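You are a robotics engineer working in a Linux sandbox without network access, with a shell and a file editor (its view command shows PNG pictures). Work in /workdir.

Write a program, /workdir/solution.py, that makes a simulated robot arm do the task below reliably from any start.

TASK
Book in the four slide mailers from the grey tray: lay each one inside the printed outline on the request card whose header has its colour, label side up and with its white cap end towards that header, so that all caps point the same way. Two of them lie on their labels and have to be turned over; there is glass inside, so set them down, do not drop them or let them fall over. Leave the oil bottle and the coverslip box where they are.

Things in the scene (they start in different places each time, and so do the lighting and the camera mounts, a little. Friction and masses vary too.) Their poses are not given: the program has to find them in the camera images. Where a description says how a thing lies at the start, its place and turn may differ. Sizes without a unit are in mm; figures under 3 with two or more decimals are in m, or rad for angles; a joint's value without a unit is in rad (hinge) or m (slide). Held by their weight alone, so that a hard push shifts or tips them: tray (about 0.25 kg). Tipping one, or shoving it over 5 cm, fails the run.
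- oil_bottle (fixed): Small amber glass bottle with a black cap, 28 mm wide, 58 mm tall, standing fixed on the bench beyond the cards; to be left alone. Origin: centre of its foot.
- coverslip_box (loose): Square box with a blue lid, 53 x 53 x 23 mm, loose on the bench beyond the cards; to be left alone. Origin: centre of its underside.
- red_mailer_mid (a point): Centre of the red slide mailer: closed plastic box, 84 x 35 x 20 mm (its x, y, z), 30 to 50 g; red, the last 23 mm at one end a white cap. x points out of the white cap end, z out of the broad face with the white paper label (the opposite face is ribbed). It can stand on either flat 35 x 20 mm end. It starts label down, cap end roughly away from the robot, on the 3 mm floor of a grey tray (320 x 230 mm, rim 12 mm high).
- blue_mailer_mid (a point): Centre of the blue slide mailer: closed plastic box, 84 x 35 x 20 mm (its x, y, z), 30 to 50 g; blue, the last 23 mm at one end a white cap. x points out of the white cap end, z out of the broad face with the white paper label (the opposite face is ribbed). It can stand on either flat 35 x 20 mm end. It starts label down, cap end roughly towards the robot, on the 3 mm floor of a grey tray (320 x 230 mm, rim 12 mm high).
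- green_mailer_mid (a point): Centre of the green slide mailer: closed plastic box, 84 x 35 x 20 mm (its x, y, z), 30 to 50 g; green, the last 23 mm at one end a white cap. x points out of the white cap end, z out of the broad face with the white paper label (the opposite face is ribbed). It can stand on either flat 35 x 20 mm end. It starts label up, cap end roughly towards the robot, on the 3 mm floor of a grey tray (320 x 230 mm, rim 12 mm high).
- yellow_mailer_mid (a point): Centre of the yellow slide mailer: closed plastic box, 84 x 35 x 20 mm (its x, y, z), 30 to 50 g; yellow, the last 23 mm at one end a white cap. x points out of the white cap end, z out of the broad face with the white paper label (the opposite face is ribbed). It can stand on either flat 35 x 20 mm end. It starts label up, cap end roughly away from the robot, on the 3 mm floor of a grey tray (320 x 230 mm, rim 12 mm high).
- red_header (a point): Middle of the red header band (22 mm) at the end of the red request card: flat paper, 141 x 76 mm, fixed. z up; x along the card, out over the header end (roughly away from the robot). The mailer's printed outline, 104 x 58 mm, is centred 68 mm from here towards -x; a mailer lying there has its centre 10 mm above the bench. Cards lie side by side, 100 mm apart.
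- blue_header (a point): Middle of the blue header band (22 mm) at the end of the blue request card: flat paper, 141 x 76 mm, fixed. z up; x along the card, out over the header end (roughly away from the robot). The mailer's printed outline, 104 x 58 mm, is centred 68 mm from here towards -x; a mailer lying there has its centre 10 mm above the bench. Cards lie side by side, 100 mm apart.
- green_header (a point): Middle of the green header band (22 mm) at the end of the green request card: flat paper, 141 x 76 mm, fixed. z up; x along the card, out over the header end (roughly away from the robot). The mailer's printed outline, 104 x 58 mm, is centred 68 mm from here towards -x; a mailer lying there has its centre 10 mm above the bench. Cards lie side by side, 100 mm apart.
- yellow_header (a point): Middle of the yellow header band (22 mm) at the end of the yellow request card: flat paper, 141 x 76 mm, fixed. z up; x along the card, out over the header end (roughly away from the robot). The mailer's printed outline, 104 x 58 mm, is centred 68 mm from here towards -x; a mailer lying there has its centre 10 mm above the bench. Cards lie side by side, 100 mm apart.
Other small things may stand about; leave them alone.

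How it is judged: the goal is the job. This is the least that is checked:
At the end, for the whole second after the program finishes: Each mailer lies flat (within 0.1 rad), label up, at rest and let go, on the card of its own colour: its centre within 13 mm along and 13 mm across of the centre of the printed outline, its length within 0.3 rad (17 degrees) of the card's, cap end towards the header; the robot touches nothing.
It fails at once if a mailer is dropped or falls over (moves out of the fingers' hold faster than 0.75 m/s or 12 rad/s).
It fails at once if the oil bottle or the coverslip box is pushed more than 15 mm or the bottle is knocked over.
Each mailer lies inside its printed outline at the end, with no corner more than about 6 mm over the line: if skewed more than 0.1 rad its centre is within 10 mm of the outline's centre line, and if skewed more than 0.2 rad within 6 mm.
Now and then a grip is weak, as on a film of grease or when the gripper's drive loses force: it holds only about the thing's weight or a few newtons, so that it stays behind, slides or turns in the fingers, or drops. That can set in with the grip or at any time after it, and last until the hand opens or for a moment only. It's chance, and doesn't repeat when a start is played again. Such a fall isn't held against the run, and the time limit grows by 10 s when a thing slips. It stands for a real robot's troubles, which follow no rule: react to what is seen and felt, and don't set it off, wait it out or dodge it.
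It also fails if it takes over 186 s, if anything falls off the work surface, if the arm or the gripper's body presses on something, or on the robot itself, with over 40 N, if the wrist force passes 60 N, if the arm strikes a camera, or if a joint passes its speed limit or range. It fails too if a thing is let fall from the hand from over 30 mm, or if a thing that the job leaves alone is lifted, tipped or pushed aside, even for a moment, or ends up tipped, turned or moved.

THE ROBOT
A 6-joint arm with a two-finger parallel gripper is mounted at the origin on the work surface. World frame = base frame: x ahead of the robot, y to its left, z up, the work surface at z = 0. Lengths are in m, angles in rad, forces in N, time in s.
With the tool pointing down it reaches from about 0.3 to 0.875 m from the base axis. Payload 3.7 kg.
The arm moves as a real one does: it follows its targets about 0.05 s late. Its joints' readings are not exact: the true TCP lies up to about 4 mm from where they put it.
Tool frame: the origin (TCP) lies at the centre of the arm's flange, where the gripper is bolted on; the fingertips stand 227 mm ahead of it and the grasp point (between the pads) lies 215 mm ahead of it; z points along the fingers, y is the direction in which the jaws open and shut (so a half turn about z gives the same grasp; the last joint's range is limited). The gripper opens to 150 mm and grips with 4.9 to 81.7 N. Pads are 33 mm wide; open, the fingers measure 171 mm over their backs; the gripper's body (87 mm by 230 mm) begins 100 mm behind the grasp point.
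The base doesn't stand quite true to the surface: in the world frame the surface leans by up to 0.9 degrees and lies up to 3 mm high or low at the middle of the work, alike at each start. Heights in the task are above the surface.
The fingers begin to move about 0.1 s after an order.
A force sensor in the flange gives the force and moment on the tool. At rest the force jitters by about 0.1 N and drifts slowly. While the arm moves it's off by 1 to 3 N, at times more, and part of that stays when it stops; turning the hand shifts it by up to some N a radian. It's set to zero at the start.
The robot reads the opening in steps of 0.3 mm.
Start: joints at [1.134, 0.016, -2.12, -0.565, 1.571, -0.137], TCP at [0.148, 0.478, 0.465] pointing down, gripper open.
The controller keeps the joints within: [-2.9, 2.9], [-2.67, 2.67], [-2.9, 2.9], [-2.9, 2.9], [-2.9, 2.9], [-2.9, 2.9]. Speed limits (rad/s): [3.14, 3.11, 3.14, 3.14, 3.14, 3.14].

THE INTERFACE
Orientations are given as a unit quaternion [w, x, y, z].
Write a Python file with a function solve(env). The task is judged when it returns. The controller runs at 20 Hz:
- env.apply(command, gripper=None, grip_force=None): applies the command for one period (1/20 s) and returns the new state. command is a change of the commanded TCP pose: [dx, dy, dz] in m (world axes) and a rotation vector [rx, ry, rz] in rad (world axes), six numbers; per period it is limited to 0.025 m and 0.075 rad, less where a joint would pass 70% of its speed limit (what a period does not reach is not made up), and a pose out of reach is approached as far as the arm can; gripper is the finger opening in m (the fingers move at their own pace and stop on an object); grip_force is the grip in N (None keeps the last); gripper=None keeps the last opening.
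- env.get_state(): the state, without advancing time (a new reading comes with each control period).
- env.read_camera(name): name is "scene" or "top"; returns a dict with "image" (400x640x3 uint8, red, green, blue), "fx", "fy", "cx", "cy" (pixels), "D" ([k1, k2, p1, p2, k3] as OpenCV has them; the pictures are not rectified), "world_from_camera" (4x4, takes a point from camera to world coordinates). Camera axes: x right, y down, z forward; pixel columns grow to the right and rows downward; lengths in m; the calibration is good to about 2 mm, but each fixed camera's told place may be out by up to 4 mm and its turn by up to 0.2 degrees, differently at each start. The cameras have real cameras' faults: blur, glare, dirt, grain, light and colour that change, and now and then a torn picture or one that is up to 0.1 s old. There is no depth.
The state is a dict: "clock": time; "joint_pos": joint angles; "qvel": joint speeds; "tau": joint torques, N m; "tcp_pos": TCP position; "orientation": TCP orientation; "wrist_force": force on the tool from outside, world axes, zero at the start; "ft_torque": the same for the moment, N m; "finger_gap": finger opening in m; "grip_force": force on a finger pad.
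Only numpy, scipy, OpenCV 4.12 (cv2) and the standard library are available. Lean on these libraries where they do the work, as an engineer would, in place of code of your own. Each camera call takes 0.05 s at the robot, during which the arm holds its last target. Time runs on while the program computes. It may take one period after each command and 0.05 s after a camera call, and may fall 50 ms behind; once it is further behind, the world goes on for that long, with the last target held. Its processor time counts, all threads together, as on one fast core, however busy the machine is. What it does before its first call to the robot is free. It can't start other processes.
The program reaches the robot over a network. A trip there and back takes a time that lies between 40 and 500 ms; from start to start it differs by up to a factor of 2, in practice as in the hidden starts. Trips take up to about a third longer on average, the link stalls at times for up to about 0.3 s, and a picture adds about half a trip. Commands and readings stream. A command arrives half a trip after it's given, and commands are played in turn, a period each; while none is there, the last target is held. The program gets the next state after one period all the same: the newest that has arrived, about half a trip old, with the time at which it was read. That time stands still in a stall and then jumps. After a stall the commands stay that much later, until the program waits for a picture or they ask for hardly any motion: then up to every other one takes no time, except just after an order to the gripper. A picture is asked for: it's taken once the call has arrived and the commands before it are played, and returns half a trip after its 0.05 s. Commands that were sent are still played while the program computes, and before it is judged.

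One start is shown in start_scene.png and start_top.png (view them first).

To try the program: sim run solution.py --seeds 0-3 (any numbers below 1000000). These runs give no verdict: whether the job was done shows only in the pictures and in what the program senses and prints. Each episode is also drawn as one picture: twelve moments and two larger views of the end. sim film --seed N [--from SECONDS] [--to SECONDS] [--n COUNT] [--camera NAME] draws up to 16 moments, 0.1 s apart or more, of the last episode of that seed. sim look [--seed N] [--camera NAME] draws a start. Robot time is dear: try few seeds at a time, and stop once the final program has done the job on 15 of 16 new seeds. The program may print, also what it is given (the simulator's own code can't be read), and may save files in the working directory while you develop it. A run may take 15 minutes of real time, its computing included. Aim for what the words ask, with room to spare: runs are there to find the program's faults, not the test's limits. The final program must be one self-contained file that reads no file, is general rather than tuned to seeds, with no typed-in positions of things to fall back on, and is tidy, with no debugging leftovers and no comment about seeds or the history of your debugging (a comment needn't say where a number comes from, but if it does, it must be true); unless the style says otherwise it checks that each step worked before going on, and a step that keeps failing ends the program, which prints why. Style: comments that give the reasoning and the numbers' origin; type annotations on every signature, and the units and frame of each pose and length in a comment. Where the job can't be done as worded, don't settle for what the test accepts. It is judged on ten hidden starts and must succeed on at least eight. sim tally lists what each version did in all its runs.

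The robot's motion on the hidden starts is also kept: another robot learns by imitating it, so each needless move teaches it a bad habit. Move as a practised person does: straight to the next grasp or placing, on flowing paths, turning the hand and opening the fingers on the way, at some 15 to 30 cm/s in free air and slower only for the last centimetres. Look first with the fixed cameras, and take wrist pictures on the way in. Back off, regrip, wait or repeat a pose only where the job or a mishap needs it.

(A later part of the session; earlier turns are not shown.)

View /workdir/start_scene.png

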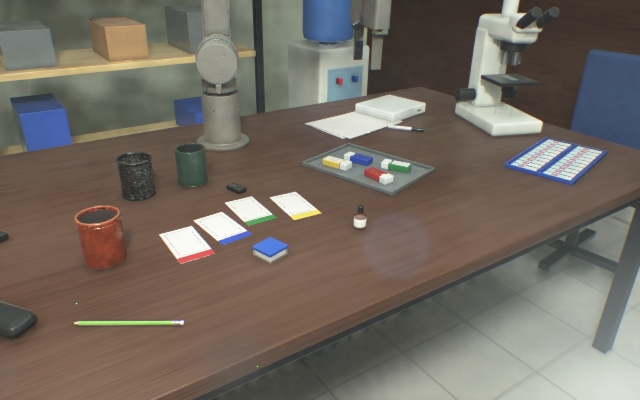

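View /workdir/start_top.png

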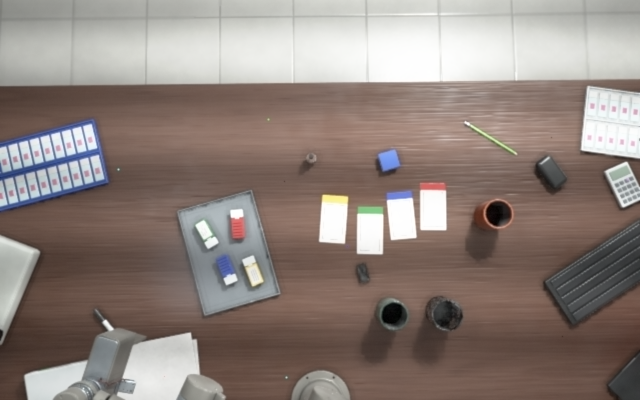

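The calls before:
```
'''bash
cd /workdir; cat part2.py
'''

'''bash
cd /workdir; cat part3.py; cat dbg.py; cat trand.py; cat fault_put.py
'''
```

```text


# ---------------------------------------------------------------- the robot's shape and reach
# A "hand" is the five numbers (x, y, z, yaw, lean): the grasp point (m) and two angles (rad). The jaw
# axis is level, a quarter turn clockwise from the yaw; the fingers tip by `lean` from straight down
# towards the yaw's direction. A held mailer therefore only ever yaws, or rolls about the jaw axis.
PERIOD = 0.05
GRASP_AHEAD = 0.215 + FINGER_EXCESS  # m from the flange to the grasp point
TIP_AHEAD, PAD_HALF, FINGER_THICKNESS = 0.012, 0.0165, 0.0105  # m, from the task
# The gripper's body and the bracket on its side, corners in the hand frame (m): the task's
# 87 x 230 mm, divided between the two as the pictures show.
BODY = (-0.029, -0.115, -0.215), (0.029, 0.115, -0.100)
BRACKET = (-0.058, -0.022, -0.135), (-0.029, 0.022, -0.100)
# Link lengths (m), fitted to logged joint angles and flange poses.
SHOULDER_HEIGHT, UPPER_ARM, FOREARM = 0.27463, 0.41561, 0.32682
SIDE_OFFSET, WRIST_LINK, FLANGE_LINK = 0.06821, 0.2126, 0.04986
# From the pictures (m): the radius of the wrist's housings, and how far along its axis the fourth
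# joint's housing and the elbow's reach from the arm's plane.
LINK_RADIUS, HOUSING_SPAN, ELBOW_SPAN = 0.042, (-0.068, 0.088), (0.0, 0.11)
JOINT_RANGE = np.array([2.9, 2.67, 2.9, 2.9, 2.9, 2.9]) - 0.04  # rad, the limits less a margin
CUBE = box_corners((-1, -1, -1), (1, 1, 1))


def hand_pose(hand: Array) -> Array:
    """The pose of the hand frame."""
    (sy, sl), (cy, cl) = np.sin(hand[3:]), np.cos(hand[3:])
    return make_pose(np.array([[cy * cl, sy, cy * sl], [sy * cl, -cy, sy * sl], [sl, 0.0, -cl]]), hand[:3])


def hand_of(pose: Array) -> Array:
    """The hand nearest to a pose of the hand frame."""
    return np.array([*pose[:3, 3], np.arctan2(pose[0, 1], -pose[1, 1]), np.arctan2(pose[2, 0], -pose[2, 2])])


def wrapped(angle: float) -> float:
    """The same direction as an angle (rad) within half a turn of zero."""
    return (angle + np.pi) % (2 * np.pi) - np.pi


def posture(hand: Array) -> tuple[Array, Array] | None:
    """Joint angles (rad) and the arm's skeleton (m) for a hand; None if it is out of reach.

    The skeleton runs shoulder, elbow (2 points), fourth joint's housing (4), fifth joint, flange.
    """
    return solve_arm(tuple(hand.tolist()))


@functools.lru_cache(maxsize=4096)
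def solve_arm(hand: tuple[float, ...]) -> tuple[Array, Array] | None:
    """Inverse kinematics, elbow up, for posture(). Joints 2 to 4 are parallel, so it has a closed form."""
    pose = WORLD_FROM_BENCH @ hand_pose(np.array(hand))
    flange = pose[:3, 3] - GRASP_AHEAD * pose[:3, 2]
    wrist = flange - FLANGE_LINK * pose[:3, 2]
    radius = np.hypot(wrist[0], wrist[1])
    if radius < 2 * SIDE_OFFSET:
        return None
    q1 = np.arctan2(wrist[1], wrist[0]) - np.arcsin(SIDE_OFFSET / radius)
    swing = turn(UP, q1)
    tool = swing.T @ pose[:3, :3]
    pitch = np.arctan2(-tool[2, 2], tool[0, 2])  # of the wrist link, from the vertical: q2 - q3 + q4
    out = np.sqrt(radius ** 2 - SIDE_OFFSET ** 2) - WRIST_LINK * np.sin(pitch)
    up = wrist[2] - WRIST_LINK * np.cos(pitch) - SHOULDER_HEIGHT
    bend = (out ** 2 + up ** 2 - UPPER_ARM ** 2 - FOREARM ** 2) / (2 * UPPER_ARM * FOREARM)
    # A nearly straight elbow needs high joint speeds; closer in than 0.125 m the wrist nears the base.
    if not -1 < bend < 0.97 or out < 0.125:
        return None
    q3 = -np.arccos(bend)
    q2 = np.arctan2(out, up) + np.arctan2(FOREARM * np.sin(q3), UPPER_ARM + FOREARM * np.cos(q3))
    joints = np.array([q1, q2, q3, pitch - q2 + q3, np.pi / 2 + np.arcsin(tool[1, 2]),
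                       np.arctan2(-tool[1, 0], -tool[1, 1])])
    if np.any(np.abs(joints) > JOINT_RANGE):
        return None
    elbow = UPPER_ARM * np.array([np.sin(q2), 0, np.cos(q2)])
    links = np.array([[0, SIDE_OFFSET, 0], *(elbow + (0, y, 0) for y in ELBOW_SPAN[::-1]),
                      *([out, y, up] for y in (0, *HOUSING_SPAN, SIDE_OFFSET))]) + SHOULDER_HEIGHT * UP
    return joints, transform(BENCH_FROM_WORLD, np.vstack([links @ swing.T, wrist, flange]))


def finger_boxes(gap: float) -> Array:
    """The two fingers' (low, high) corners in the hand frame (m), for an opening of `gap` (m)."""
    return np.array([[(-PAD_HALF, y, BODY[1][2]), (PAD_HALF, y + FINGER_THICKNESS, TIP_AHEAD)]
                     for y in (gap / 2, -gap / 2 - FINGER_THICKNESS)])


def robot_solids(hand: Array, gap: float) -> list[Array]:
    """Corner points (m) of convex solids that together cover the robot."""
    solids = [transform(hand_pose(hand), box_corners(*box)) for box in (*finger_boxes(gap), BODY, BRACKET)]
    arm = posture(hand)
    if arm is not None:
        solids += [(arm[1][i:i + 2, None] + LINK_RADIUS * CUBE).reshape(-1, 3) for i in range(len(arm[1]) - 1)]
    return solids


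def pad_depth(lean: float) -> float:
    """How far (m) a fingertip's lowest corner is below the grasp point at this lean (rad)."""
    return TIP_AHEAD * np.cos(lean) + PAD_HALF * abs(np.sin(lean))


def box_points(low: Sequence[float] | Array, high: Sequence[float] | Array, step: float) -> Array:
    """Points (m) at most `step` (m) apart over the faces of an axis-parallel box."""
    axes = [np.linspace(a, b, int(np.ceil((b - a) / step)) + 1) for a, b in zip(low, high)]
    points = np.stack(np.meshgrid(*axes), axis=-1).reshape(-1, 3)
    return points[np.any(np.isclose(points, low) | np.isclose(points, high), axis=1)]


MAILER_POINTS = box_points(-MAILER_HALF, MAILER_HALF, 0.007)
BODY_POINTS = np.vstack([box_points(*BODY, 0.03), box_corners(*BRACKET)])


# ---------------------------------------------------------------- what is in the way
class Obstacles:
    """The rim, the mailers, and room for the things to be left alone.

    Those things are not located; room is left for them instead. Off the tray and the cards anything
    up to the coverslip box's height may stand, beyond the cards anything up to the bottle's, and
    farther off anything up to a mug's.
    """
    STEP = 0.005                     # m per cell of the height map
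    ORIGIN = np.array([-0.2, -1.0])  # m, its corner
    CELLS = (400, 280)               # its rows (y) and columns (x)
    BOX_HEIGHT, BOTTLE_HEIGHT, MUG_HEIGHT = 0.025, 0.060, 0.110  # m; the mugs in the pictures are about 0.10 m
    # How near (m) small things are taken to come to the tray and the cards; and mugs to the tray,
    # to the side of the row of cards, and to the cards' ends.
    SMALL_FROM, MUG_FROM_TRAY, MUG_FROM_CARDS, MUG_FROM_ENDS = 0.020, 0.150, 0.055, 0.095

    def __init__(self, layout: Layout) -> None:
        self.layout = layout
        edge = TRAY_HALF - RIM_WIDTH / 2
        rim = box_points((*-edge, 0.0), (*edge, TRAY_RIM), 0.004)
        rim = rim[np.isclose(rim[:, 2], TRAY_RIM) & np.any(np.isclose(np.abs(rim[:, :2]), edge), axis=1)]
        self.rim = transform(layout.tray, rim)
        tray = transform(layout.tray, TRAY_SHAPE.quads)
        cards = np.array([transform(pose, card_shape(name).quads) for name, pose in layout.cards.items()])
        lengthwise = np.array([self.MUG_FROM_ENDS - self.MUG_FROM_CARDS, 0.0, 0.0])
        from_tray, from_cards, from_both = (
            self.STEP * cv2.distanceTransform(cv2.fillConvexPoly(
                np.ones(self.CELLS, np.uint8), cv2.convexHull(self.cells(corners.reshape(-1, 3))), 0), cv2.DIST_L2, 5)
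            for corners in (tray, cards, np.vstack([tray, *(cards + lengthwise), *(cards - lengthwise)])))
        off = np.minimum(from_tray, from_cards) > self.SMALL_FROM
        beyond = np.arange(self.CELLS[1]) > self.cells(cards.max(axis=(1, 2)))[:, 0].min()
        far = (from_tray > self.MUG_FROM_TRAY) & (from_both > self.MUG_FROM_CARDS)
        self.fixed = np.select([far, off & beyond, off], [self.MUG_HEIGHT, self.BOTTLE_HEIGHT, self.BOX_HEIGHT], TRAY_RIM)

    def cells(self, points: Array) -> Array:
        """(column, row) in the height map of points (n, 3) given in m."""
        cells = np.round((points[:, :2] - self.ORIGIN) / self.STEP)
        return np.clip(cells, 0, (self.CELLS[1] - 1, self.CELLS[0] - 1)).astype(np.int32)

    def heights(self, mailers: Sequence[Array]) -> Array:
        """The height map (m) with mailers at these poses in it."""
        heights = self.fixed.copy()
        for pose in sorted(mailers, key=lambda p: p[2, 3]):
            corners = transform(pose, MAILER_CORNERS)
            cv2.fillConvexPoly(heights, cv2.convexHull(self.cells(corners)), float(corners[:, 2].max()))
        return np.maximum(self.fixed, cv2.dilate(heights, np.ones((3, 3))))

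    def points(self, mailers: Sequence[Array]) -> Array:
        """Points (m) on the rim and on mailers at these poses."""
        return np.vstack([self.rim] + [transform(pose, MAILER_POINTS) for pose in mailers])

    def headroom(self, heights: Array, points: Array) -> float:
        """The least height (m) of the points above the height map."""
        x, y = self.cells(points).T
        return float(np.min(points[:, 2] - heights[y, x]))

    def arm_headroom(self, heights: Array, hand: Array) -> float:
        """The least height (m) of the gripper's body and the wrist above the map; -inf if out of reach."""
        arm = posture(hand)
        if arm is None:
            return -np.inf
        wrist = (arm[1][3:, None] + LINK_RADIUS * CUBE[::2] * (0.7, 0.7, 1)).reshape(-1, 3)
        return self.headroom(heights, np.vstack([transform(hand_pose(hand), BODY_POINTS), wrist]))

    def resting(self, pose: Array, others: Sequence[Array]) -> Array:
        """The pose of a level mailer after it has settled on the floor, the rim and other mailers."""
        half = np.abs(np.round(level_axes(pose[:3, :3]).T @ pose[:3, :3])) @ MAILER_HALF
        frame = make_pose(level_axes(pose[:3, :3]), [*pose[:2, 3], 0.0])
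        feet = transform(frame, CUBE[::2] * (*half[:2], 0))
        feet[:, 2] = self.layout.floor(feet)
        props = transform(np.linalg.inv(frame), np.vstack([feet, self.points(others)]))
        props = props[np.all(np.abs(props[:, :2]) <= half[:2] + 1e-6, axis=1)]
        # The underside is the plane that is lowest at the centre and still above every prop.
        a, b, height = linprog([0, 0, 1], -np.column_stack([props[:, :2], np.ones(len(props))]), -props[:, 2],
                               bounds=[(-0.7, 0.7), (-0.7, 0.7), (0, None)]).x
        tilt = turn(frame[:3, :3] @ [np.arctan(b), -np.arctan(a), 0.0])
        return make_pose(tilt @ pose[:3, :3], [*pose[:2, 3], height + half[2] / tilt[2, 2]])


def levelled(rotation: Array) -> Array:
    """A mailer's rotation tipped the shortest way until a face is level."""
    axis = int(np.argmax(np.abs(rotation[2])))
    normal = rotation[:, axis] * np.sign(rotation[2, axis])
    pivot = np.cross(normal, UP)
    return turn(pivot, np.arccos(min(normal[2], 1.0)) / max(np.linalg.norm(pivot), 1e-9)) @ rotation


def level_axes(rotation: Array) -> Array:
    """Axes with z up and x along the first of a level mailer's axes that is level."""
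    x = rotation[:, int(abs(rotation[2, 0]) > 0.5)]
    return np.column_stack([x, np.cross(UP, x), UP])


def distance(points: Array, pose: Array, boxes: Array) -> float:
    """The least distance (m, negative inside) from points to boxes given as (low, high) in the pose's frame."""
    local = (points - pose[:3, 3]) @ pose[:3, :3]
    local = local[np.einsum("ij,ij->i", local, local) < 0.01]  # only those within 0.1 m can matter
    beyond = np.maximum(boxes[:, :1] - local, local - boxes[:, 1:])
    gaps = np.linalg.norm(np.maximum(beyond, 0), axis=2) + np.minimum(beyond.max(axis=2), 0)
    return float(gaps.min(initial=0.05))


# ---------------------------------------------------------------- choosing the next transfer
SPEED, TURN_RATE = 0.28, 1.35  # m/s and rad/s in free air; the controller allows 0.5 m/s and 1.5 rad/s
TIP_CLEARANCE = 0.005         # m between fingertips and floor: more than the 4 mm the arm can be out
LEAST_PLAY = 0.004            # m between an open finger and its mailer


@dataclass
class Transfer:
    """One pick and place."""
    name: str
    pick: Array        # hand at the grasp
    target: Array      # the mailer's pose when set down
    place: Array       # hand then
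    width: float       # m between the jaws
    pick_play: float   # m between each open finger and the mailer, before the grasp
    place_play: float  # the same after letting go
    tight: bool        # the fingers come down close to something
    further: float     # s, the least that is left to do after it; 0 if it ends on the card
    cost: float        # s: the time it takes, plus penalties


def unwound(start: Array, goal: Array) -> Array:
    """The goal hand with its yaw on the side that the last joint can turn to from the start."""
    (before, _), (after, _) = posture(start), posture(goal)
    expected = start[3] + (after[0] - before[0]) - (after[5] - before[5])
    return np.array([*goal[:3], expected + wrapped(goal[3] - expected), goal[4]])


def travel_time(start: Array, goal: Array) -> float:
    """Roughly how long (s) the move between two reachable hands takes. Turning counts a little even when hidden."""
    change = unwound(start, goal) - start
    times = np.linalg.norm(change[:3]) / SPEED, np.linalg.norm(change[3:]) / TURN_RATE
    return max(times) + 0.25 * min(times)


def is_regrip(hand: Array, pick: Array) -> bool:
    """Whether open fingers at one hand get to the pick just by swinging round the mailer, with no lift."""
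    return bool(np.linalg.norm(pick[:2] - hand[:2]) < 0.05 and abs(wrapped(pick[3] - hand[3])) < 0.05)


def grasps(pose: Array, axis: int, lean: float) -> Iterator[tuple[Array, float]]:
    """Hands that take a mailer across one of its axes, each with the lean (rad) at which it is set down.

    With a lean, the face the fingers point at becomes the bottom after a quarter turn.
    """
    level = levelled(pose[:3, :3])
    for side, way in itertools.product((1, -1), (1, -1) if lean else (1,)):
        jaw = side * level[:, axis]
        yaw = np.arctan2(jaw[0], -jaw[1])
        ahead = way * np.array([np.cos(yaw), np.sin(yaw), 0.0])
        rise = max(pad_depth(lean) + TIP_CLEARANCE - half_height(level), 0.0)
        # An error of a millimetre or so in the mailer's place turns into one of height in the roll.
        back = max(pad_depth(np.pi / 2 - lean) + TIP_CLEARANCE + 0.001 - np.abs(ahead @ level) @ MAILER_HALF, 0.0) if lean else 0
        # The hand follows a mailer that lies tipped about the jaw axis; the jaws square up any other tilt.
        tip = float(rotation_vector(pose[:3, :3] @ level.T) @ jaw)
        point = pose[:3, 3] + turn(jaw, tip) @ (rise * UP - back * ahead)
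        yield np.array([*point, yaw, way * lean + tip]), way * (lean - np.pi / 2) if lean else 0.0


def held_pose(hand: Array, pose: Array) -> Array:
    """A mailer's pose in the hand frame once the jaws have centred and squared it."""
    local = np.linalg.inv(hand_pose(hand)) @ pose
< truncated lines 274-315 >
...utline(self.name)
        shifted = [outline @ make_pose(np.eye(3), [along, side, 0])
                   for along, side in itertools.product((0.0, 0.005, -0.005), (0.0, 0.003, -0.003, 0.006, -0.006))]
        column = np.array([[-MAILER_HALF, MAILER_HALF]])
        return max(shifted, key=lambda pose: min(distance(self.obstacles.rim, pose, column), 0.010)
                   - 0.2 * np.linalg.norm(pose[:3, 3] - outline[:3, 3]))

    def spots(self, pose: Array, held: Array, pick: Array, lean: float) -> Iterator[Array]:
        """Poses for setting the mailer down on the way, nearest first: where it is, or about the tray.

        Besides the yaw of the pick, the jaw axis may point at the robot: then the hand can lean
        either way without lowering the wrist.
        """
        grid = np.array(list(itertools.product((0.0, 0.07, -0.07), (0.0, 0.05, -0.05), (0.0,))))
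        points = sorted(transform(self.layout.tray, grid), key=lambda point: np.linalg.norm(point - pose[:3, 3]))
        # A level carry only helps if it ends somewhere else.
        points = [pose[:3, 3]] + points if lean else points[2:]
        for point in points:
            bearing = np.arctan2(point[1], point[0])
            for yaw in (pick[3], bearing + np.pi / 2, bearing - np.pi / 2):
                rotation = hand_pose(np.array([0, 0, 0, yaw, lean]))[:3, :3] @ held[:3, :3]
                spot = make_pose(rotation, [*point[:2], self.layout.floor(point) + half_height(rotation)])
                # A spot over the rim has no level floor.
                if np.ptp(self.layout.floor(transform(spot, 1.1 * MAILER_CORNERS))) == 0:
                    yield spot

    def best(self, start: Array, pose: Array, limit: float, most: float) -> Transfer | None:
        """The best transfer from this hand and mailer pose that costs under `limit` (s).

        Only transfers that leave at most `most` (s) to do count: 0, SECOND_ROLL or LAST_RESORT.
        """
        level, best = levelled(pose[:3, :3]), None
        # (jaw axis, lean at the pick in degrees, whether it ends on the card). A steeper pick
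        # ends nearer upright, which keeps the wrist high over the cards.
        if level[2, 2] > 0.5:
            options = [(1, 0, True), (0, 0, True), (1, 0, False), (0, 0, False)]
        elif level[2, 2] < -0.5:
            options = [(0, 45, False), (1, 0, False), (0, 0, False)]
        else:
            axis = int(abs(level[2, 0]) > 0.5)
            options = [(axis, 45, True), (axis, 60, True), (axis, 68, True), (axis, 0, False)]
        for axis, degrees, to_card in options:
            further = 0.0 if to_card else self.SECOND_ROLL if degrees else self.LAST_RESORT
            if further >= limit or further > most:
                continue
            width, jaw = 2 * MAILER_HALF[axis], level[:2, axis]
            error = float(np.sqrt(jaw @ self.doubt @ jaw))
            askew = 40 * abs(pose[2, axis]) * MAILER_HALF[axis] / MAILER_HALF[0]  # s; a pad may miss the low end
            for pick, lean in grasps(pose, axis, np.radians(degrees)):
                held = held_pose(pick, pose)
                if posture(pick) is None or (to_card and (hand_pose(np.array([0, 0, 0, 0, lean])) @ held)[2, 2] < 0.5):
                    continue
                to_pick = travel_time(start, pick) + askew + (self.BY_THE_ENDS if axis == 0 and not degrees else 0.0)
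                if to_pick + further >= limit:
                    continue
                pick_play, tightness = self.room(self.heights if most else self.wider, pick, width, 0.006 + 2 * error, error)
                for target in [self.card] if to_card else self.spots(pose, held, pick, lean):
                    if to_pick + tightness + further >= limit:
                        break
                    place = hand_of(target @ np.linalg.inv(held))
                    if posture(place) is None:
                        continue
                    cost = to_pick + tightness + travel_time(pick, place) + self.drift_penalty(pick, place)
                    if cost + further >= limit:
                        continue
                    place_play, place_penalty = self.room(self.heights, place, width, 0.006, 0.001)
                    cost += place_penalty + self.spot_penalty(target)
                    if cost + further >= limit:
                        continue
                    if further == self.SECOND_ROLL:
                        then = self.best(place, target, limit - cost, 0.0)
                        cost += then.cost + (0.0 if is_regrip(place, then.pick) else 2.0) if then else np.inf
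                    else:
                        cost += further
                    if cost < limit:
                        limit = cost - self.NOT_WORTH_IT
                        best = Transfer(self.name, pick, target, place, width, pick_play, place_play,
                                        tightness + askew > 3.0, further, cost)
        return best

    def drift_penalty(self, pick: Array, place: Array) -> float:
        """Penalty (s) for the placing error that an unknown offset along the pads leaves; a half turn doubles it."""
        before = np.array([np.cos(pick[3]), np.sin(pick[3]), 0.0])
        after = hand_pose(place)[:3, :3] @ hand_pose(pick)[:3, :3].T @ before
        return 1000 * float(np.linalg.norm((after - before)[:2]) * np.sqrt(before[:2] @ self.later @ before[:2]))


def penalty(room: float) -> float:
    """The detour (s) worth making to avoid having only this much room (m): 10 s at none, 1 s at 7 mm."""
    return 10 * float(np.exp(-max(room, 0.0) / 0.003)) - 2000 * min(room, 0.0)


# ---------------------------------------------------------------- moving
RAMP = 0.35  # s to get up to speed
RISE_SPEED, FALL_SPEED, FLANGE_SPEED = 0.2, 0.15, 0.33  # m/s
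JOINT_SPEED = 1.6  # rad/s; the controller cuts a period's motion short at 70% of 3.11 rad/s


def ease(times: Array, duration: float) -> Array:
    """Progress from 0 to 1 at these times (s): a constant speed between raised-cosine ramps."""
    ramp = min(RAMP, duration / 2)

    def run_up(t: Array) -> Array:
        t = np.maximum(t, 0.0)
        return np.where(t < ramp, (t - ramp / np.pi * np.sin(np.pi * t / ramp)) / 2, t - ramp / 2)

    return (run_up(times) - run_up(times - (duration - ramp))) / (duration - ramp)


def duration_for(cruise_time: float) -> float:
    """Time (s) for a move that would take `cruise_time` (s) at full speed; short moves do not reach it."""
    return max(cruise_time + RAMP if cruise_time > RAMP else 2 * np.sqrt(cruise_time * RAMP), 1e-3)


def between(start: Array, goal: Array, progress: Array) -> Array:
    """Hands on the straight line between two, for progress from 0 to 1.

    During a wide yaw the hand comes nearer upright, since fingers that sweep past pointing away
    from the robot would pull the wrist down and in towards the base.
    """
    hands = start + np.outer(progress, goal - start)
    upright = min(abs(goal[3] - start[3]) / np.pi, 1.0)
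    hands[:, 4] *= 1 - 3 * upright * progress * (1 - progress)
    return hands


def pace(start: Array, goal: Array) -> tuple[float, PchipInterpolator]:
    """Time (s) at full speed from one hand to another, and progress against the share of it.

    The speed is set stretch by stretch by whichever limit binds: the grasp point's, the flange's, the
    turning rate or a joint's.
    """
    progress = np.linspace(0, 1, 25)
    hands = between(start, goal, progress)
    arms = [posture(hand) for hand in hands]
    if any(arm is None for arm in arms):
        raise Failure("the way to the next place leaves the arm's reach")
    joints, flanges = np.array([arm[0] for arm in arms]), np.array([arm[1][-1] for arm in arms])
    times = [np.linalg.norm(np.diff(hands[:, :3], axis=0), axis=1) / SPEED,
             np.linalg.norm(np.diff(hands[:, 3:], axis=0), axis=1) / TURN_RATE,
             np.linalg.norm(np.diff(flanges, axis=0), axis=1) / FLANGE_SPEED,
             np.abs(np.diff(joints, axis=0)).max(axis=1) / JOINT_SPEED]
    elapsed = np.r_[0, np.cumsum(np.max(times, axis=0) + 1e-6)]
    return elapsed[-1], PchipInterpolator(elapsed / elapsed[-1], progress)


def arc(start: Array, goal: Array, rise: float, fall: float) -> tuple[Array, slice]:
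    """Hands, one per period, up by `rise` (m), across and down by `fall` (m); and the part that goes across.

    The three moves overlap, so the path has no corners, but the hand only goes sideways while it is
    at least 22 mm up, which takes the fingertips over a neighbouring mailer.
    """
    up = np.array([0, 0, 1.0, 0, 0])
    cruise_time, progress = pace(start + rise * up, goal + fall * up)
    t_rise, t_across, t_fall = duration_for(rise / RISE_SPEED), duration_for(cruise_time), duration_for(fall / FALL_SPEED)

    def time_to_clear(height: float, duration: float) -> float:
        times = np.linspace(0, duration, 40)
        return float(np.interp(max(0.022, 0.35 * height), height * ease(times, duration), times))

    begin = time_to_clear(rise, t_rise)
    end = max(begin + t_across + time_to_clear(fall, t_fall), t_rise, t_fall)
    times = PERIOD * np.arange(1, int(np.ceil(end / PERIOD)) + 1)
    path = (between(start, goal + (fall - rise) * up, progress(ease(times - begin, t_across)))
            + np.outer(rise * ease(times, t_rise) - fall * ease(times - (end - t_fall), t_fall), up))
    return path, slice(int(begin / PERIOD) + 2, max(int((begin + t_across) / PERIOD) - 2, 0))


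def route(obstacles: Obstacles, heights: Array, start: Array, goal: Array, gap: float,
          held: Array | None = None, rises: Sequence[float] = (0.04, 0.055, 0.07, 0.085, 0.1, 0.125)) -> Array:
    """The lowest arc from one hand to another that clears the height map, as hands one per period.

    `gap` is the fingers' opening (m), `held` a mailer's pose in the hand frame, and `rises` are
    the heights (m) tried above the lower end.
    """
    goal = unwound(start, goal)
    low_points = np.vstack([box_corners(*box) for box in finger_boxes(gap)]
                           + ([] if held is None else [transform(held, box_points(-MAILER_HALF, MAILER_HALF, 0.03))]))
    at_ends = min(obstacles.arm_headroom(heights, hand) for hand in (start, goal))
    for height in rises:
        level = min(start[2], goal[2]) + height
        rise, fall = max(level - start[2], 0.0), max(level - goal[2], 0.0)
        path, across = arc(start, goal, rise, fall)
        if all(obstacles.headroom(heights, transform(hand_pose(hand), low_points)) > 0.006
               and obstacles.arm_headroom(heights, hand) > min(0.008, at_ends) for hand in path[across][::2]):
            break
    return path


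class Robot:
    """The arm and the gripper, commanded as hands in the bench frame as the cameras see it."""

    def __init__(self, env: Any) -> None:
        self.env = env
        self.state = env.get_state()
        self.offset = np.zeros(3)  # m, to add to a place seen by the cameras to get the arm there
        self.doubt = 0.003 ** 2 * np.eye(2)  # m^2, the offset's covariance: cameras' and arm's errors together
        self.flange = self.read_flange()  # the commanded pose, base frame
        self.hand = self.actual
        # The jaw axis starts level with the base, not the bench; the difference (rad) is faded out.
        self.askew = rotation_vector((BENCH_FROM_WORLD @ self.flange)[:3, :3] @ hand_pose(self.hand)[:3, :3].T)

    def read_flange(self) -> Array:
        """The flange's pose in the base frame, as last read."""
        return make_pose(Rotation.from_quat(self.state["orientation"], scalar_first=True).as_matrix(),
                         self.state["tcp_pos"])

    def correction(self, hand: Array) -> Array:
        """What to add (m) to a hand's place so that the arm really gets there."""
        return self.offset + REACH_SHORTFALL * np.r_[hand[:2] / np.linalg.norm(hand[:2]), 0.0]

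    @property
    def actual(self) -> Array:
        """The hand as last read; it trails the commanded one, and settles up to 2 mm from it."""
        hand = hand_of(BENCH_FROM_WORLD @ self.read_flange() @ make_pose(np.eye(3), GRASP_AHEAD * UP))
        hand[:3] -= self.correction(hand)
        return hand

    @property
    def gap(self) -> float:
        """The fingers' opening (m), as last read."""
        return float(self.state["finger_gap"])

    @property
    def push(self) -> float:
        """The upward force on the tool (N), with the sensor's drift in it."""
        return float(self.state["wrist_force"][2])

    def step(self, hand: Array, gap: float | None = None, force: float | None = None) -> None:
        """Command this hand, and perhaps an opening (m) and a grip (N), for one period."""
        self.askew *= 0.9
        rotation = turn(self.askew) @ hand_pose(hand)[:3, :3]
        flange = WORLD_FROM_BENCH @ make_pose(rotation, hand[:3] + self.correction(hand) - GRASP_AHEAD * rotation[:, 2])
        self.state = self.env.apply(pose_difference(flange, self.flange), gripper=gap, grip_force=force)
        self.flange, self.hand = flange, hand.copy()

    def hold_until(self, done: Callable[[], bool], seconds: float) -> bool:
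        """Stay put until the condition holds, for at most this long (s); whether it came to hold."""
        for _ in range(round(seconds / PERIOD)):
            if done():
                return True
            self.step(self.hand)
        return done()

    def creep_down(self, lowest: float, speed: float, push: float) -> bool:
        """Lower the hand at `speed` (m/s) towards a height (m) until the force reads `push` (N); whether it did.

        The command never leads the reading by more than 2.5 mm, so a stall of the link cannot
        drive the stiff arm (up to 13 N/mm, measured) far into a contact.
        """
        for _ in range(round((2 * (self.hand[2] - lowest) / speed + 1.0) / PERIOD)):
            if self.push > push or self.actual[2] < lowest + 0.0008:
                break
            height = min(self.hand[2], max(self.hand[2] - speed * PERIOD, self.actual[2] - 0.0025, lowest))
            self.step(np.array([*self.hand[:2], height, *self.hand[3:]]))
        return self.push > push

    def learn_offset(self, jaw: Array, miss: float, variance: float) -> None:
        """Kalman update: a mailer was seen `miss` (m) from where the jaws centred it, along their axis (x, y)."""
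        if miss ** 2 < 3.5 ** 2 * (jaw @ self.doubt @ jaw + variance):  # farther off, it has been moved
            gain = self.doubt @ jaw / (jaw @ self.doubt @ jaw + variance)
            self.offset[:2] -= gain * miss
            self.hand[:2] += gain * miss
            self.doubt = narrowed(self.doubt, jaw, variance)


def narrowed(doubt: Array, direction: Array, variance: float) -> Array:
    """A covariance (m^2) after a measurement with this variance (m^2) along a direction."""
    spread = doubt @ direction
    return doubt - np.outer(spread, spread) / (direction @ spread + variance)
```

```text


# ---------------------------------------------------------------- the job
CAMERAS = ("top", "scene")
GRIP = 12.0          # N: over twenty times a mailer's weight, yet it slides in the pads before a push gets large
LIGHT_GRIP = 5.0     # N, the gripper's least
TOUCH, BUMP = 3.0, 9.0  # N: contact while creeping, and at speed, when the sensor is off by 3 N or more
SIGHTING = 0.0012 ** 2  # m^2, a fit's bias and the offset's change across the bench
GAP_TOLERANCE = 0.004   # m by which the opening may differ from the held mailer's width
EARLY = 0.0035          # m by which a touch-down may be off before it is looked into
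MAX_TRANSFERS = 8    # per mailer; it takes one or two
TIME_LIMIT = 178.0   # s, leaving the task's 186 s room for a last move


class Mishap(Exception):
    """A transfer went wrong; look again and carry on."""


class Job:
    """Books in the four mailers."""

    def __init__(self, env: Any) -> None:
        self.env = env
        self.robot = Robot(env)
        for attempt in range(3):
            try:
                views, self.layout, self.mailers = survey([make_view([env.read_camera(camera) for _ in range(3)])
                                                           for camera in CAMERAS])
                break
            except Failure:
                if attempt == 2:
                    raise
        self.first_views = [with_backdrop(view, self.layout.tray, list(self.mailers.values())) for view in views]
        self.obstacles = Obstacles(self.layout)
        # Mailers set down but not seen since: where the arm (bench frame, no offset) centred each, and along what axis.
        self.unseen: dict[str, tuple[Array, Array]] = {}
        self.refound: set[str] = set()  # mailers found after a mishap, which may lie less neatly than they seem to
        self.shifted: set[str] = set()  # mailers just moved out of a tight place; doing it again would not help

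    # ------------------------------------------------------------ looking
    def look(self, frames: int = 1) -> list[View]:
        """Fresh views from both cameras, the robot masked out."""
        views = [replace(first, image=make_view([self.env.read_camera(camera) for _ in range(frames)]).image)
                 for camera, first in zip(CAMERAS, self.first_views)]
        self.robot.state = self.env.get_state()
        return [view.without(robot_solids(self.robot.hand, self.robot.gap), 2) for view in views]

    def others(self, name: str) -> list[Array]:
        """The poses of the other mailers."""
        return [pose for other, pose in self.mailers.items() if other != name]

    def views_of(self, name: str, views: Sequence[View]) -> list[View]:
        """The views with the other mailers masked out."""
        return [view.without([transform(pose, MAILER_CORNERS) for pose in self.others(name)], 1) for view in views]

    def still_there(self, name: str, views: Sequence[View]) -> bool | None:
        """Whether the mailer lies where it is thought to, refining its pose if so; None if it is hidden.

        The first sighting of a mailer that the jaws centred also shows where the arm really was.
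        """
        pose, views = self.mailers[name], self.views_of(name, views)
        seen = fit(MAILER_SHAPES[name], pose, views)
        self.note("check", name=name, seen=seen, views=views, pose=pose)
        if not seen.information.any():
            return None
        if seen.likeness < 0.4 or np.linalg.norm(seen.pose[:3, 3] - pose[:3, 3]) > 0.025:
            return False
        # A poor match is white on white in a hard shadow or, if it has just been handled, perhaps the wrong way up.
        if seen.likeness < 0.7 and name in self.unseen:
            for change in (LABEL_DOWN, turn(UP, np.pi), *RESTING[2:4]):
                other = seen.pose @ make_pose(change, np.zeros(3))
                other[2, 3] += half_height(other[:3, :3]) - half_height(pose[:3, :3])
                if fit(MAILER_SHAPES[name], other, views, blurs=(BLUR,)).likeness > seen.likeness + 0.05:
                    return False
        self.mailers[name] = seen.pose
        if name in self.unseen:
            centre, jaw = self.unseen.pop(name)
            if abs(pose_difference(seen.pose, pose)[5]) < 0.06:  # turned further, it moved as it was let go
                self.robot.learn_offset(jaw, jaw @ (seen.pose[:3, 3] + self.robot.offset - centre)[:2],
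                                        jaw @ np.linalg.inv(seen.information)[:2, :2] @ jaw + SIGHTING)
        return True

    def find(self, name: str, views: Sequence[View], near: Array) -> Fit:
        """Search for a mailer that may lie any way up: near a point (m) first, then everywhere."""
        shape, views = MAILER_SHAPES[name], self.views_of(name, views)
        changes = [only_changes(view) for view in views]
        fits: list[Fit] = []
        for area in (around(near, 0.12), WORK_AREA):
            guesses = []
            for face in RESTING:
                pose = search(shape, yawed(face, np.pi, np.pi / 10)[1:], half_height(face), changes, area, TRAY_GREY, 1)[1][0]
                pose[2, 3] += self.layout.floor(pose[:3, 3])
                guesses += [pose, nudged(pose, np.r_[0, 0, 0, np.pi * UP])]
            fits += [fit(shape, pose, views) for pose in guesses]
            # It may also lean on the rim or on another mailer; the tilt changes as the fit moves it.
            for rough in sorted(fits, key=lambda f: -f.likeness)[:4]:
                for _ in range(2):
                    level = make_pose(levelled(rough.pose[:3, :3]), rough.pose[:3, 3])
                    rough = fit(shape, self.obstacles.resting(level, self.others(name)), views)
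                fits.append(rough)
            best = max(fits, key=lambda f: f.likeness)
            if best.likeness > MIN_LIKENESS:
                break
        return best

    def stand_aside(self, point: Array, reach: float, again: bool) -> None:
        """Lift the hand to where it hides little within `reach` (m) of a point (m); `again` asks for another such place."""
        robot, heights = self.robot, self.obstacles.heights(list(self.mailers.values()))
        spots = [view.region(point * (1, 1, 0) + CUBE * (reach, reach, 0.0), 0) > 0 for view in self.first_views]

        def cost(hand: Array) -> float:
            solids = robot_solids(hand, robot.gap)
            hidden = sum(1 - np.mean(view.without(solids, 2).free[spot]) for view, spot in zip(self.first_views, spots))
            return travel_time(robot.hand, hand) + 10 * hidden  # s; a whole view is worth a long move

        x, y, z, yaw, lean = robot.hand
        sides = (0.12, -0.12, 0.2, -0.2, 0.3, -0.3) + (() if again else (0.06, -0.06))
        hands = [np.array([x, y + side, 0.13, yaw, tilt]) for side in sides for tilt in {lean, 0.0}]
        for hand in sorted((hand for hand in hands if self.obstacles.arm_headroom(heights, hand) > 0.02), key=cost):
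            try:
                path = route(self.obstacles, heights, robot.hand, hand, robot.gap, rises=(max(hand[2] - z, 0.0),))
            except Failure:
                continue
            for step in path:
                robot.step(step)
            return
        raise Failure("there is no place from which to look")

    def take_stock(self, name: str, lost: bool) -> None:
        """Stand aside and see where the mailers lie: the named one was just let go, or `lost` near the hand."""
        last_seen = {other: pose[:3, 3] for other, pose in self.mailers.items()}
        missing = []
        if lost:
            last_seen[name] = self.robot.actual[:3]
            missing.append(name)
        for attempt in range(3):
            for other in missing:
                self.mailers.pop(other, None)
            self.stand_aside(last_seen[missing[0] if missing else name], 0.07 if missing else 0.04, attempt > 0)
            views = self.look(frames=3 if missing else 1)
            # After a mishap any mailer may have been knocked; otherwise only those not seen yet are in doubt.
            for other in list(self.mailers if lost else self.unseen):
                if other not in missing and self.still_there(other, views) is False:
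                    missing.insert(0, other)  # first, as the dropped one may lie on top of it
                    del self.mailers[other]
            for other in list(missing):
                self.unseen.pop(other, None)
                seen = self.find(other, views, last_seen[other])
                self.note("found", name=other, seen=seen, views=views)
                if seen.likeness > MIN_LIKENESS:
                    self.mailers[other], last_seen[other] = seen.pose, seen.pose[:3, 3]
                    self.refound.add(other)
                    # Which way up it lies is only sure if both cameras see it.
                    if min(Patch(MAILER_SHAPES[other], seen.pose, view, 2).share for view in views) > 0.6:
                        missing.remove(other)
            if not missing and name not in self.unseen:
                return
        for other in COLOURS:
            if other not in self.mailers:
                raise Failure(f"cannot find the {other} mailer again")

    # ------------------------------------------------------------ handling
    def follow(self, path: Array, gap: float | None = None, width: float | None = None) -> float:
        """Run through a path of hands that ends going down: the force (N) that reads as no contact there.

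        It stops early on a bump from below. `gap` (m) is an opening to take on the way, `width` (m)
        that of a held mailer.
        """
        robot = self.robot
        # The force reading shifts as the hand turns, so it is only watched once the turning is over.
        watched = np.abs(path - path[-1])[:, 3:].max(axis=1) < 0.02
        readings = [robot.push]
        for i, hand in enumerate(path):
            robot.step(hand, gap if i == len(path) // 3 else None)
            if width is not None and abs(robot.gap - width) > GAP_TOLERANCE:
                for ahead in np.cumsum(np.linspace(0.85, 0.15, 6)):  # brake along the path
                    robot.step(np.array([np.interp(i + ahead, np.arange(len(path)), column) for column in path.T]))
                raise Mishap("it slipped from the fingers")
            if not watched[i] or i < len(path) // 2:
                readings = []
            readings.append(robot.push)
            if robot.push > np.median(readings[-10:]) + BUMP:
                robot.step(np.array([*hand[:2], max(hand[2], robot.actual[2] - 0.0005), *hand[3:]]))
                break
        return float(np.median(readings[-8:]))

    def pick(self, move: Transfer, regrip: bool) -> Array:
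        """Go to the mailer and grip it: its pose in the hand frame. In a regrip the hand only swings round it."""
        robot, gap = self.robot, move.width + 2 * move.pick_play
        if regrip:
            self.follow(arc(robot.hand, unwound(robot.hand, move.pick), 0.0, 0.0)[0])
        else:
            # Where they might land on something the fingers creep past its top, as a knock at speed would be hard.
            careful = move.tight or move.name in self.refound
            above = move.pick + np.array([0, 0, careful * 2 * half_height(self.mailers[move.name][:3, :3]), 0, 0])
            free = self.follow(route(self.obstacles, self.obstacles.heights(list(self.mailers.values())), robot.hand,
                                     above, max(gap, robot.gap) if robot.hand[2] < 0.1 else gap), gap=gap)
            if robot.hand[2] > above[2] + 0.002 or (careful and robot.creep_down(move.pick[2], 0.025, free + 2 * TOUCH)):
                raise Mishap("a finger met something on the way down")

        # Closing by only 12 mm more than needed keeps the fingers off a mailer that slips.
        robot.step(robot.hand, move.width - 0.012, GRIP)
        # The fingers take 0.3 s, long enough to look at the mailers that were laid down before.
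        if any(name != move.name for name in self.unseen):
            views = self.look()
            for name in [name for name in self.unseen if name != move.name]:
                self.still_there(name, views)
        self.unseen.pop(move.name, None)
        self.refound.discard(move.name)
        gaps: list[float] = []

        def stopped() -> bool:
            gaps.append(robot.gap)
            steady = robot.state["grip_force"] > GRIP / 2 or (len(gaps) > 3 and gaps[-4] - gaps[-1] < 0.0007)
            return steady and gaps[-1] < move.width + GAP_TOLERANCE

        robot.hold_until(stopped, 1.5)
        if abs(robot.gap - move.width) > GAP_TOLERANCE:
            raise Mishap("the fingers did not close on it")
        self.note('grip', actual=robot.actual, name=move.name)
        return held_pose(robot.actual, self.mailers[move.name])

    def lowest(self, hand: Array) -> float:
        """The hand's height (m) with the fingertips 1 mm above the floor."""
        return float(self.layout.floor(hand[:3])) + pad_depth(hand[4]) + 0.001

    def lower(self, path: Array, width: float) -> float:
        """Follow a path with a mailer of this width (m), then creep until it touches: the force (N) of no contact.

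        In a weak grip the mailer slides up unfelt, so the creep also ends short of the fingertips' touching.
        """
        free = self.follow(path, width=width)
        self.robot.creep_down(self.lowest(path[-1]), 0.012, free + TOUCH)
        if abs(self.robot.gap - width) > GAP_TOLERANCE:
            raise Mishap("it slipped from the fingers")
        return free

    def turned(self, name: str, held: Array) -> Array | None:
        """Look at a held mailer that touches the floor: its pose if it has turned far between the pads, else None."""
        views = self.views_of(name, self.look())
        hand = hand_pose(self.robot.actual)
        pose, jaw = hand @ held, hand[:3, 1]
        pivot = (pose[:3, 3] + hand[:3, 3]) / 2  # about the middle of the pads' hold
        freedoms = np.vstack([np.column_stack([jaw, np.cross(UP, jaw)]), np.zeros((3, 2))])

        def attempt(angle: float) -> Fit:
            swing = turn(jaw, angle)
            guess = make_pose(swing @ pose[:3, :3], pivot + swing @ (pose[:3, 3] - pivot))
            guess[2, 3] = self.layout.floor(guess[:3, 3]) + half_height(guess[:3, :3])
            return fit(MAILER_SHAPES[name], guess, views, freedoms, blurs=(1.2 * BLUR,))

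        straight = attempt(0.0)
        self.note("turn", name=name, views=views, held=held, actual=self.robot.actual, likes=np.array([attempt(a).likeness * 10 for a in (0, .3, -.3, .6, -.6, .9, -.9, 1.3, -1.3)]), pose=straight.pose)
        if straight.likeness > 0.88:
            return None
        best = max(map(attempt, (0.5, -0.5, 1.0, -1.0, 1.5, -1.5)), key=lambda f: f.likeness)
        if best.likeness < max(straight.likeness + 0.08, MIN_LIKENESS):
            return None
        angle = float(rotation_vector(best.pose[:3, :3] @ pose[:3, :3].T) @ jaw)
        return max([best, attempt(angle + 0.2), attempt(angle - 0.2)], key=lambda f: f.likeness).pose

    def lay_level(self, move: Transfer, pose: Array) -> None:
        """Roll a held mailer that stands on an edge (at this pose) onto a face, so that it cannot topple when let go."""
        robot, heights = self.robot, self.obstacles.heights(self.others(move.name))
        held, jaw = held_pose(robot.actual, pose), hand_pose(robot.hand)[:3, 1]
        nearest = levelled(pose[:3, :3])
        tilt = rotation_vector(pose[:3, :3] @ nearest.T) @ jaw
        for rotation in (nearest, turn(jaw, np.copysign(np.pi / 2, tilt)) @ nearest):
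            floor = self.layout.floor(pose[:3, 3])
            place = hand_of(make_pose(rotation, [*pose[:2, 3], floor + half_height(rotation)]) @ np.linalg.inv(held))
            place[2] = max(place[2], self.lowest(place))
            if self.obstacles.arm_headroom(heights, place) > 0.005:
                above = unwound(robot.hand, place + np.array([0, 0, 0.005, 0, 0]))
                self.lower(arc(robot.hand, above, 0.015, 0.015)[0], move.width)
                return

    def set_down(self, move: Transfer, held: Array) -> None:
        """Carry the mailer to its target and lower it until it lies on the floor."""
        robot = self.robot
        place = hand_of(move.target @ np.linalg.inv(held))
        above = np.array([*place[:2], max(place[2], self.lowest(place)) + 0.002, *place[3:]])
        free = self.lower(route(self.obstacles, self.obstacles.heights(self.others(move.name)), robot.hand, above,
                                robot.gap, held), move.width)
        early = robot.actual[2] - place[2]
        self.note("set", move=move, early=early, push=robot.push - free, held=held, actual=robot.actual)
        # A flat mailer that has turned by 10 degrees touches 4 mm early. One on its side can have
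        # turned by 30 degrees without that showing in the height, so it is always looked at.
        if move.further == Planner.SECOND_ROLL or early > EARLY or (early < -EARLY and abs(move.pick[4]) > 0.5):
            pose = self.turned(move.name, held)
            if pose is not None:
                self.lay_level(move, pose)
                raise Mishap("it turned in the fingers")
        if early > EARLY and move.further != Planner.SECOND_ROLL:  # in a light grip the floor pushes it flat, or back up between the pads
            robot.step(robot.hand, force=LIGHT_GRIP)
            robot.creep_down(max(place[2] - 0.001, self.lowest(place)), 0.012, free + 16.0)
        pose = hand_pose(robot.actual) @ held
        self.mailers[move.name] = make_pose(levelled(pose[:3, :3]), [*pose[:2, 3], move.target[2, 3]])
        self.unseen[move.name] = pose[:3, 3] + robot.offset, hand_pose(robot.hand)[:2, 1]

    def note(self, *a: Any, **k: Any) -> None:
        pass

    def start_opening(self, gap: float) -> None:
        """Tell the fingers to open to `gap` (m), and take the load off: a finger that presses on something would wedge."""
        robot = self.robot
        robot.step(np.array([*robot.hand[:2], max(robot.hand[2], robot.actual[2] + 0.0003), *robot.hand[3:]]), gap)

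    def wait_open(self, gap: float) -> None:
        """Wait until the fingers, told to open to `gap` (m), have let go."""
        if not self.robot.hold_until(lambda: self.robot.gap > gap - 0.005, 2.0):
            raise Failure("the fingers do not open")

    # ------------------------------------------------------------ deciding
    def next_transfer(self) -> Transfer | None:
        """The best next transfer over all mailers not yet in their outlines; None when all are."""
        best, pending = None, [name for name, pose in self.mailers.items() if self.layout.margin(name, pose) < 0]
        later = self.robot.doubt
        for _, jaw in self.unseen.values():
            later = narrowed(later, jaw, SIGHTING)
        # Those nearest to label up come first: they are cheapest, and so cut the search for the rest short.
        for name in sorted(pending, key=lambda name: -self.mailers[name][2, 2]):
            planner = Planner(self.obstacles, name, self.mailers, self.robot.doubt, later)
            most = Planner.SECOND_ROLL if name in self.shifted else Planner.LAST_RESORT
            best = planner.best(self.robot.hand, self.mailers[name], best.cost if best else np.inf, most) or best
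        if pending and best is None:
            raise Failure(f"no grasp within reach for: {', '.join(pending)}")
        self.note("plan", move=best)
        return best

    def run(self) -> None:
        """Transfer mailers until all four have been seen in their outlines."""
        robot, tries = self.robot, dict.fromkeys(COLOURS, 0)
        move, regrip = self.next_transfer(), False
        while move is not None:
            name, gap = move.name, move.width + 2 * move.place_play
            tries[name] += 1
            if tries[name] > MAX_TRANSFERS:
                raise Failure(f"the {name} mailer keeps going wrong")
            if robot.state["clock"] > TIME_LIMIT:
                raise Failure("out of time")
            try:
                self.set_down(move, self.pick(move, regrip))
            except Mishap as mishap:
                print(f"{name} mailer: {mishap}; looking for it")
                self.start_opening(gap)
                self.wait_open(gap)
                self.shifted.discard(name)
                self.take_stock(name, lost=True)
                move, regrip = self.next_transfer(), False
                continue
            if move.further == Planner.LAST_RESORT:
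                self.shifted.add(name)
            self.start_opening(gap)
            move = self.next_transfer()  # planned while the fingers open
            self.wait_open(gap)
            regrip = move is not None and move.name == name and is_regrip(robot.hand, move.pick)
            if move is None:
                self.take_stock(name, lost=False)
                move = self.next_transfer()


def solve(env: Any) -> None:
    """Do the job, or print why it was given up."""
    try:
        Job(env).run()
        print("All four mailers are booked in.")
    except Failure as failure:
        print(f"Stopped: {failure}")


import pickle, time, os
np.set_printoptions(precision=1, suppress=True, linewidth=200)
_LOG=[];_REC=[]
_step=Robot.step
def _s(self,hand,gap=None,force=None):
    _step(self,hand,gap,force); _LOG.append((hand.copy(),gap,self.state,self.actual))
Robot.step=_s
def _note(self,tag,**k):
    r=self.robot;t='%.1f'%r.state['clock']
    _REC.append((tag,k,dict(self.mailers),r.hand.copy(),r.gap,r.offset.copy(),r.state['clock']))
    if tag=='plan' and k['move']:
        m=k['move'];print(t,'plan',m.name,'w%.0f'%(m.width*1e3),'pick',m.pick*[1e3,1e3,1e3,57.3,57.3],'place',m.place*[1e3,1e3,1e3,57.3,57.3],'play %.0f %.0f cost %.1f'%(m.pick_play*1e3,m.place_play*1e3,m.cost),'TIGHT' if m.tight else '')
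    elif tag=='set':
        print(t,'  set early %.1f push %.1f'%(k['early']*1e3,k['push']),'off',r.offset[:2]*1e3)
    elif tag=='turn': print(t,'   turn',k['likes'],(k['pose']-hand_pose(k['actual'])@k['held'])[:2,3]*1e3)
    elif tag=='grip': pass
    elif tag=='check': print(t,'   check',k['name'],'like %.2f'%k['seen'].likeness,pose_difference(k['seen'].pose,k['pose'])[[0,1,5]]*[1e3,1e3,57])
    elif tag=='found': print(t,'   found',k['name'],'like %.2f'%k['seen'].likeness,k['seen'].pose[:3,3]*1e3,k['seen'].pose[2,:3]*10,'yaw %.0f'%np.degrees(np.arctan2(k['seen'].pose[1,0],k['seen'].pose[0,0])))
    elif tag not in('plan','final'): print(t,tag,{a:b for a,b in k.items() if a!='views'})
Job.note=_note
def solve(env):
    job=None
    try:
        job=Job(env);job.run();print('DONE %.1f'%job.robot.state['clock'])
    except Failure as f: print('Stopped',f)
    finally:
        if job:
            for n,p in job.mailers.items(): print(n,pose_difference(p,job.layout.outline(n))[[0,1,5]]*[1e3,1e3,57],'margin %.1f'%(job.layout.margin(n,p)*1e3),end=' | ')
            pickle.dump((_LOG,[(a,{x:(y.__dict__ if hasattr(y,'__dict__') else [dict(v.__dict__,image=cv2.imencode('.png',(v.image*160).clip(0,255).astype('uint8'))[1],free=cv2.imencode('.png',v.free)[1],backdrop=None) for v in y] if x=='views' else y) for x,y in k.items()},*r) for a,k,*r in _REC],job.layout.__dict__,[v.__dict__ for v in job.first_views]),open('/workdir/data/run_%d.pkl'%round(job.layout.tray[0,3]*1e3),'wb'))
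            w=[(round(l[2]['clock'],1),round(l[2]['grip_force'],1)) for a,l in zip(_LOG,_LOG[1:]) if a[2]['grip_force']>11 and .2<l[2]['grip_force']<11 and abs(a[2]['finger_gap']-l[2]['finger_gap'])<.0004]
            print('weak',w,'off',job.robot.offset*1e3)
            print('id',round(job.layout.tray[0,3]*1e3))
import pickle,time,collections
from core import *
np.set_printoptions(precision=0,suppress=True,linewidth=200)
L=pickle.load(open('data/lay.pkl','rb'));rng=np.random.default_rng(0)
log,_=pickle.load(open('data/kin.pkl','rb'))
class E:
    def __init__(s,st): s.st=st
    def get_state(s): return s.st
C=collections.Counter();mx=0
for f,(l,m) in list(L.items())*4:
    j=Job.__new__(Job);j.robot=r=Robot(E(log[0][3]));j.layout=l;j.obstacles=Obstacles(l);j.unseen={};j.shifted=set();r.doubt=np.eye(2)*1.4e-6
    n=rng.choice(list(COLOURS));j.mailers={o:l.outline(o) for o in COLOURS};u=rng.random();p=m[n][:3,3]*(1-u)+l.outline(n)[:3,3]*u+np.r_[rng.normal(size=2)*.02,0]
    R=turn(UP,rng.uniform(-3.14,3.14))@RESTING[rng.choice(6,p=[.33,.33,.15,.15,.02,.02])];j.mailers[n]=j.obstacles.resting(make_pose(R,p),j.others(n));r.hand=np.array([p[0],p[1]+.12,.13,1.5,0]);last=None;out=[];p0=j.mailers[n]
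    if posture(r.hand) is None: continue
    try:
        for k in range(6):
            t=time.time();mv=j.next_transfer();t=time.time()-t
            if not mv:break
            if mv.further==30:j.shifted.add(mv.name)
            out.append((mv.name,round(mv.cost),round(t,1),mv.further))
            a=arc(r.hand,unwound(r.hand,mv.pick),0,0)[0] if last==mv.name and is_regrip(r.hand,mv.pick) else route(j.obstacles,j.obstacles.heights(list(j.mailers.values())),r.hand,mv.pick,mv.width+.02)
            q=route(j.obstacles,j.obstacles.heights(j.others(mv.name)),a[-1],mv.place,mv.width,held_pose(mv.pick,j.mailers[mv.name]))
            for w in (a,q): mx=max(mx,np.abs(np.diff([posture(h)[0] for h in w],axis=0)).max(initial=0)*20)
            r.hand=q[-1];j.mailers[mv.name]=mv.target;last=mv.name
        C[k]+=1
        if any(o[1]>25 for o in out): print(f[-7:-4],p0[:3,3]*1e3,p0[2,:3]*10,out)
    except Exception as e: C[repr(e)]+=1;print(f,p0[:3,3]*1e3,p0[2,:3]*10,out,e,mv and (r.hand*57,mv.pick*57,mv.place*57))
print(C,mx)

# test only: leave mailers in odd places and forget where
_sd=Job.set_down;_nt=Job.next_transfer;_K=[0]
def _fnt(self):
    m=_nt(self)
    if m and SPEC.get(_K[0]+1,('',))[0]=='end':
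        pose=self.mailers[m.name];pick,lean=min(((p,l) for p,l in grasps(pose,1,np.pi/4) if posture(p) and np.cos(p[3])*p[4]<0),key=lambda g:travel_time(self.robot.hand,g[0]))
        m=replace(m,pick=pick,width=.035,pick_play=.008)
    return m
def _fsd(self,move,held):
    _K[0]+=1;sp=SPEC.get(_K[0]);r=self.robot
    if not sp: return _sd(self,move,held)
    print('INJECT',sp,move.name)
    if sp[0]=='stay':
        r.step(r.hand,move.width+.012);r.step(r.hand);r.step(r.hand);return _sd(self,move,held)
    pose=hand_pose(r.hand)@held;R=turn(UP,sp[3])@levelled(pose[:3,:3]);z=0
    if sp[0]=='end':
        h=r.hand.copy();h[4]-=np.sign(h[4])*np.pi/2;h[3]=np.pi/2;R=(hand_pose(h)@held)[:3,:3];p=transform(self.layout.tray,np.array([sp[1],sp[2],0]));z=self.layout.floor(p)
    if sp[0]=='rim': p=transform(self.layout.tray,np.array([sp[1],sp[2],0]));z=.012
    if sp[0]=='on': p=transform(self.mailers[sp[4]],np.array([sp[1],sp[2],0]));z=self.mailers[sp[4]][2,3]+.01
    if sp[0]=='bench': p=np.array([sp[1],sp[2],0])
    place=hand_of(make_pose(R,[p[0],p[1],z+half_height(R)])@np.linalg.inv(held))
    f=self.follow(route(self.obstacles,self.obstacles.heights(self.others(move.name)),r.hand,place+[0,0,.003,0,0],r.gap,held,rises=(.08,)))
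    r.step(r.hand,force=5);r.creep_down(place[2]-(.008 if z>.005 else .002),.01,f+(8 if z>.005 else 3));print('  left at',p*1e3,R[2]*10,np.degrees(np.arctan2(R[1,0],R[0,0])));raise Mishap('injected')
Job.set_down=_fsd;Job.next_transfer=_fnt
```

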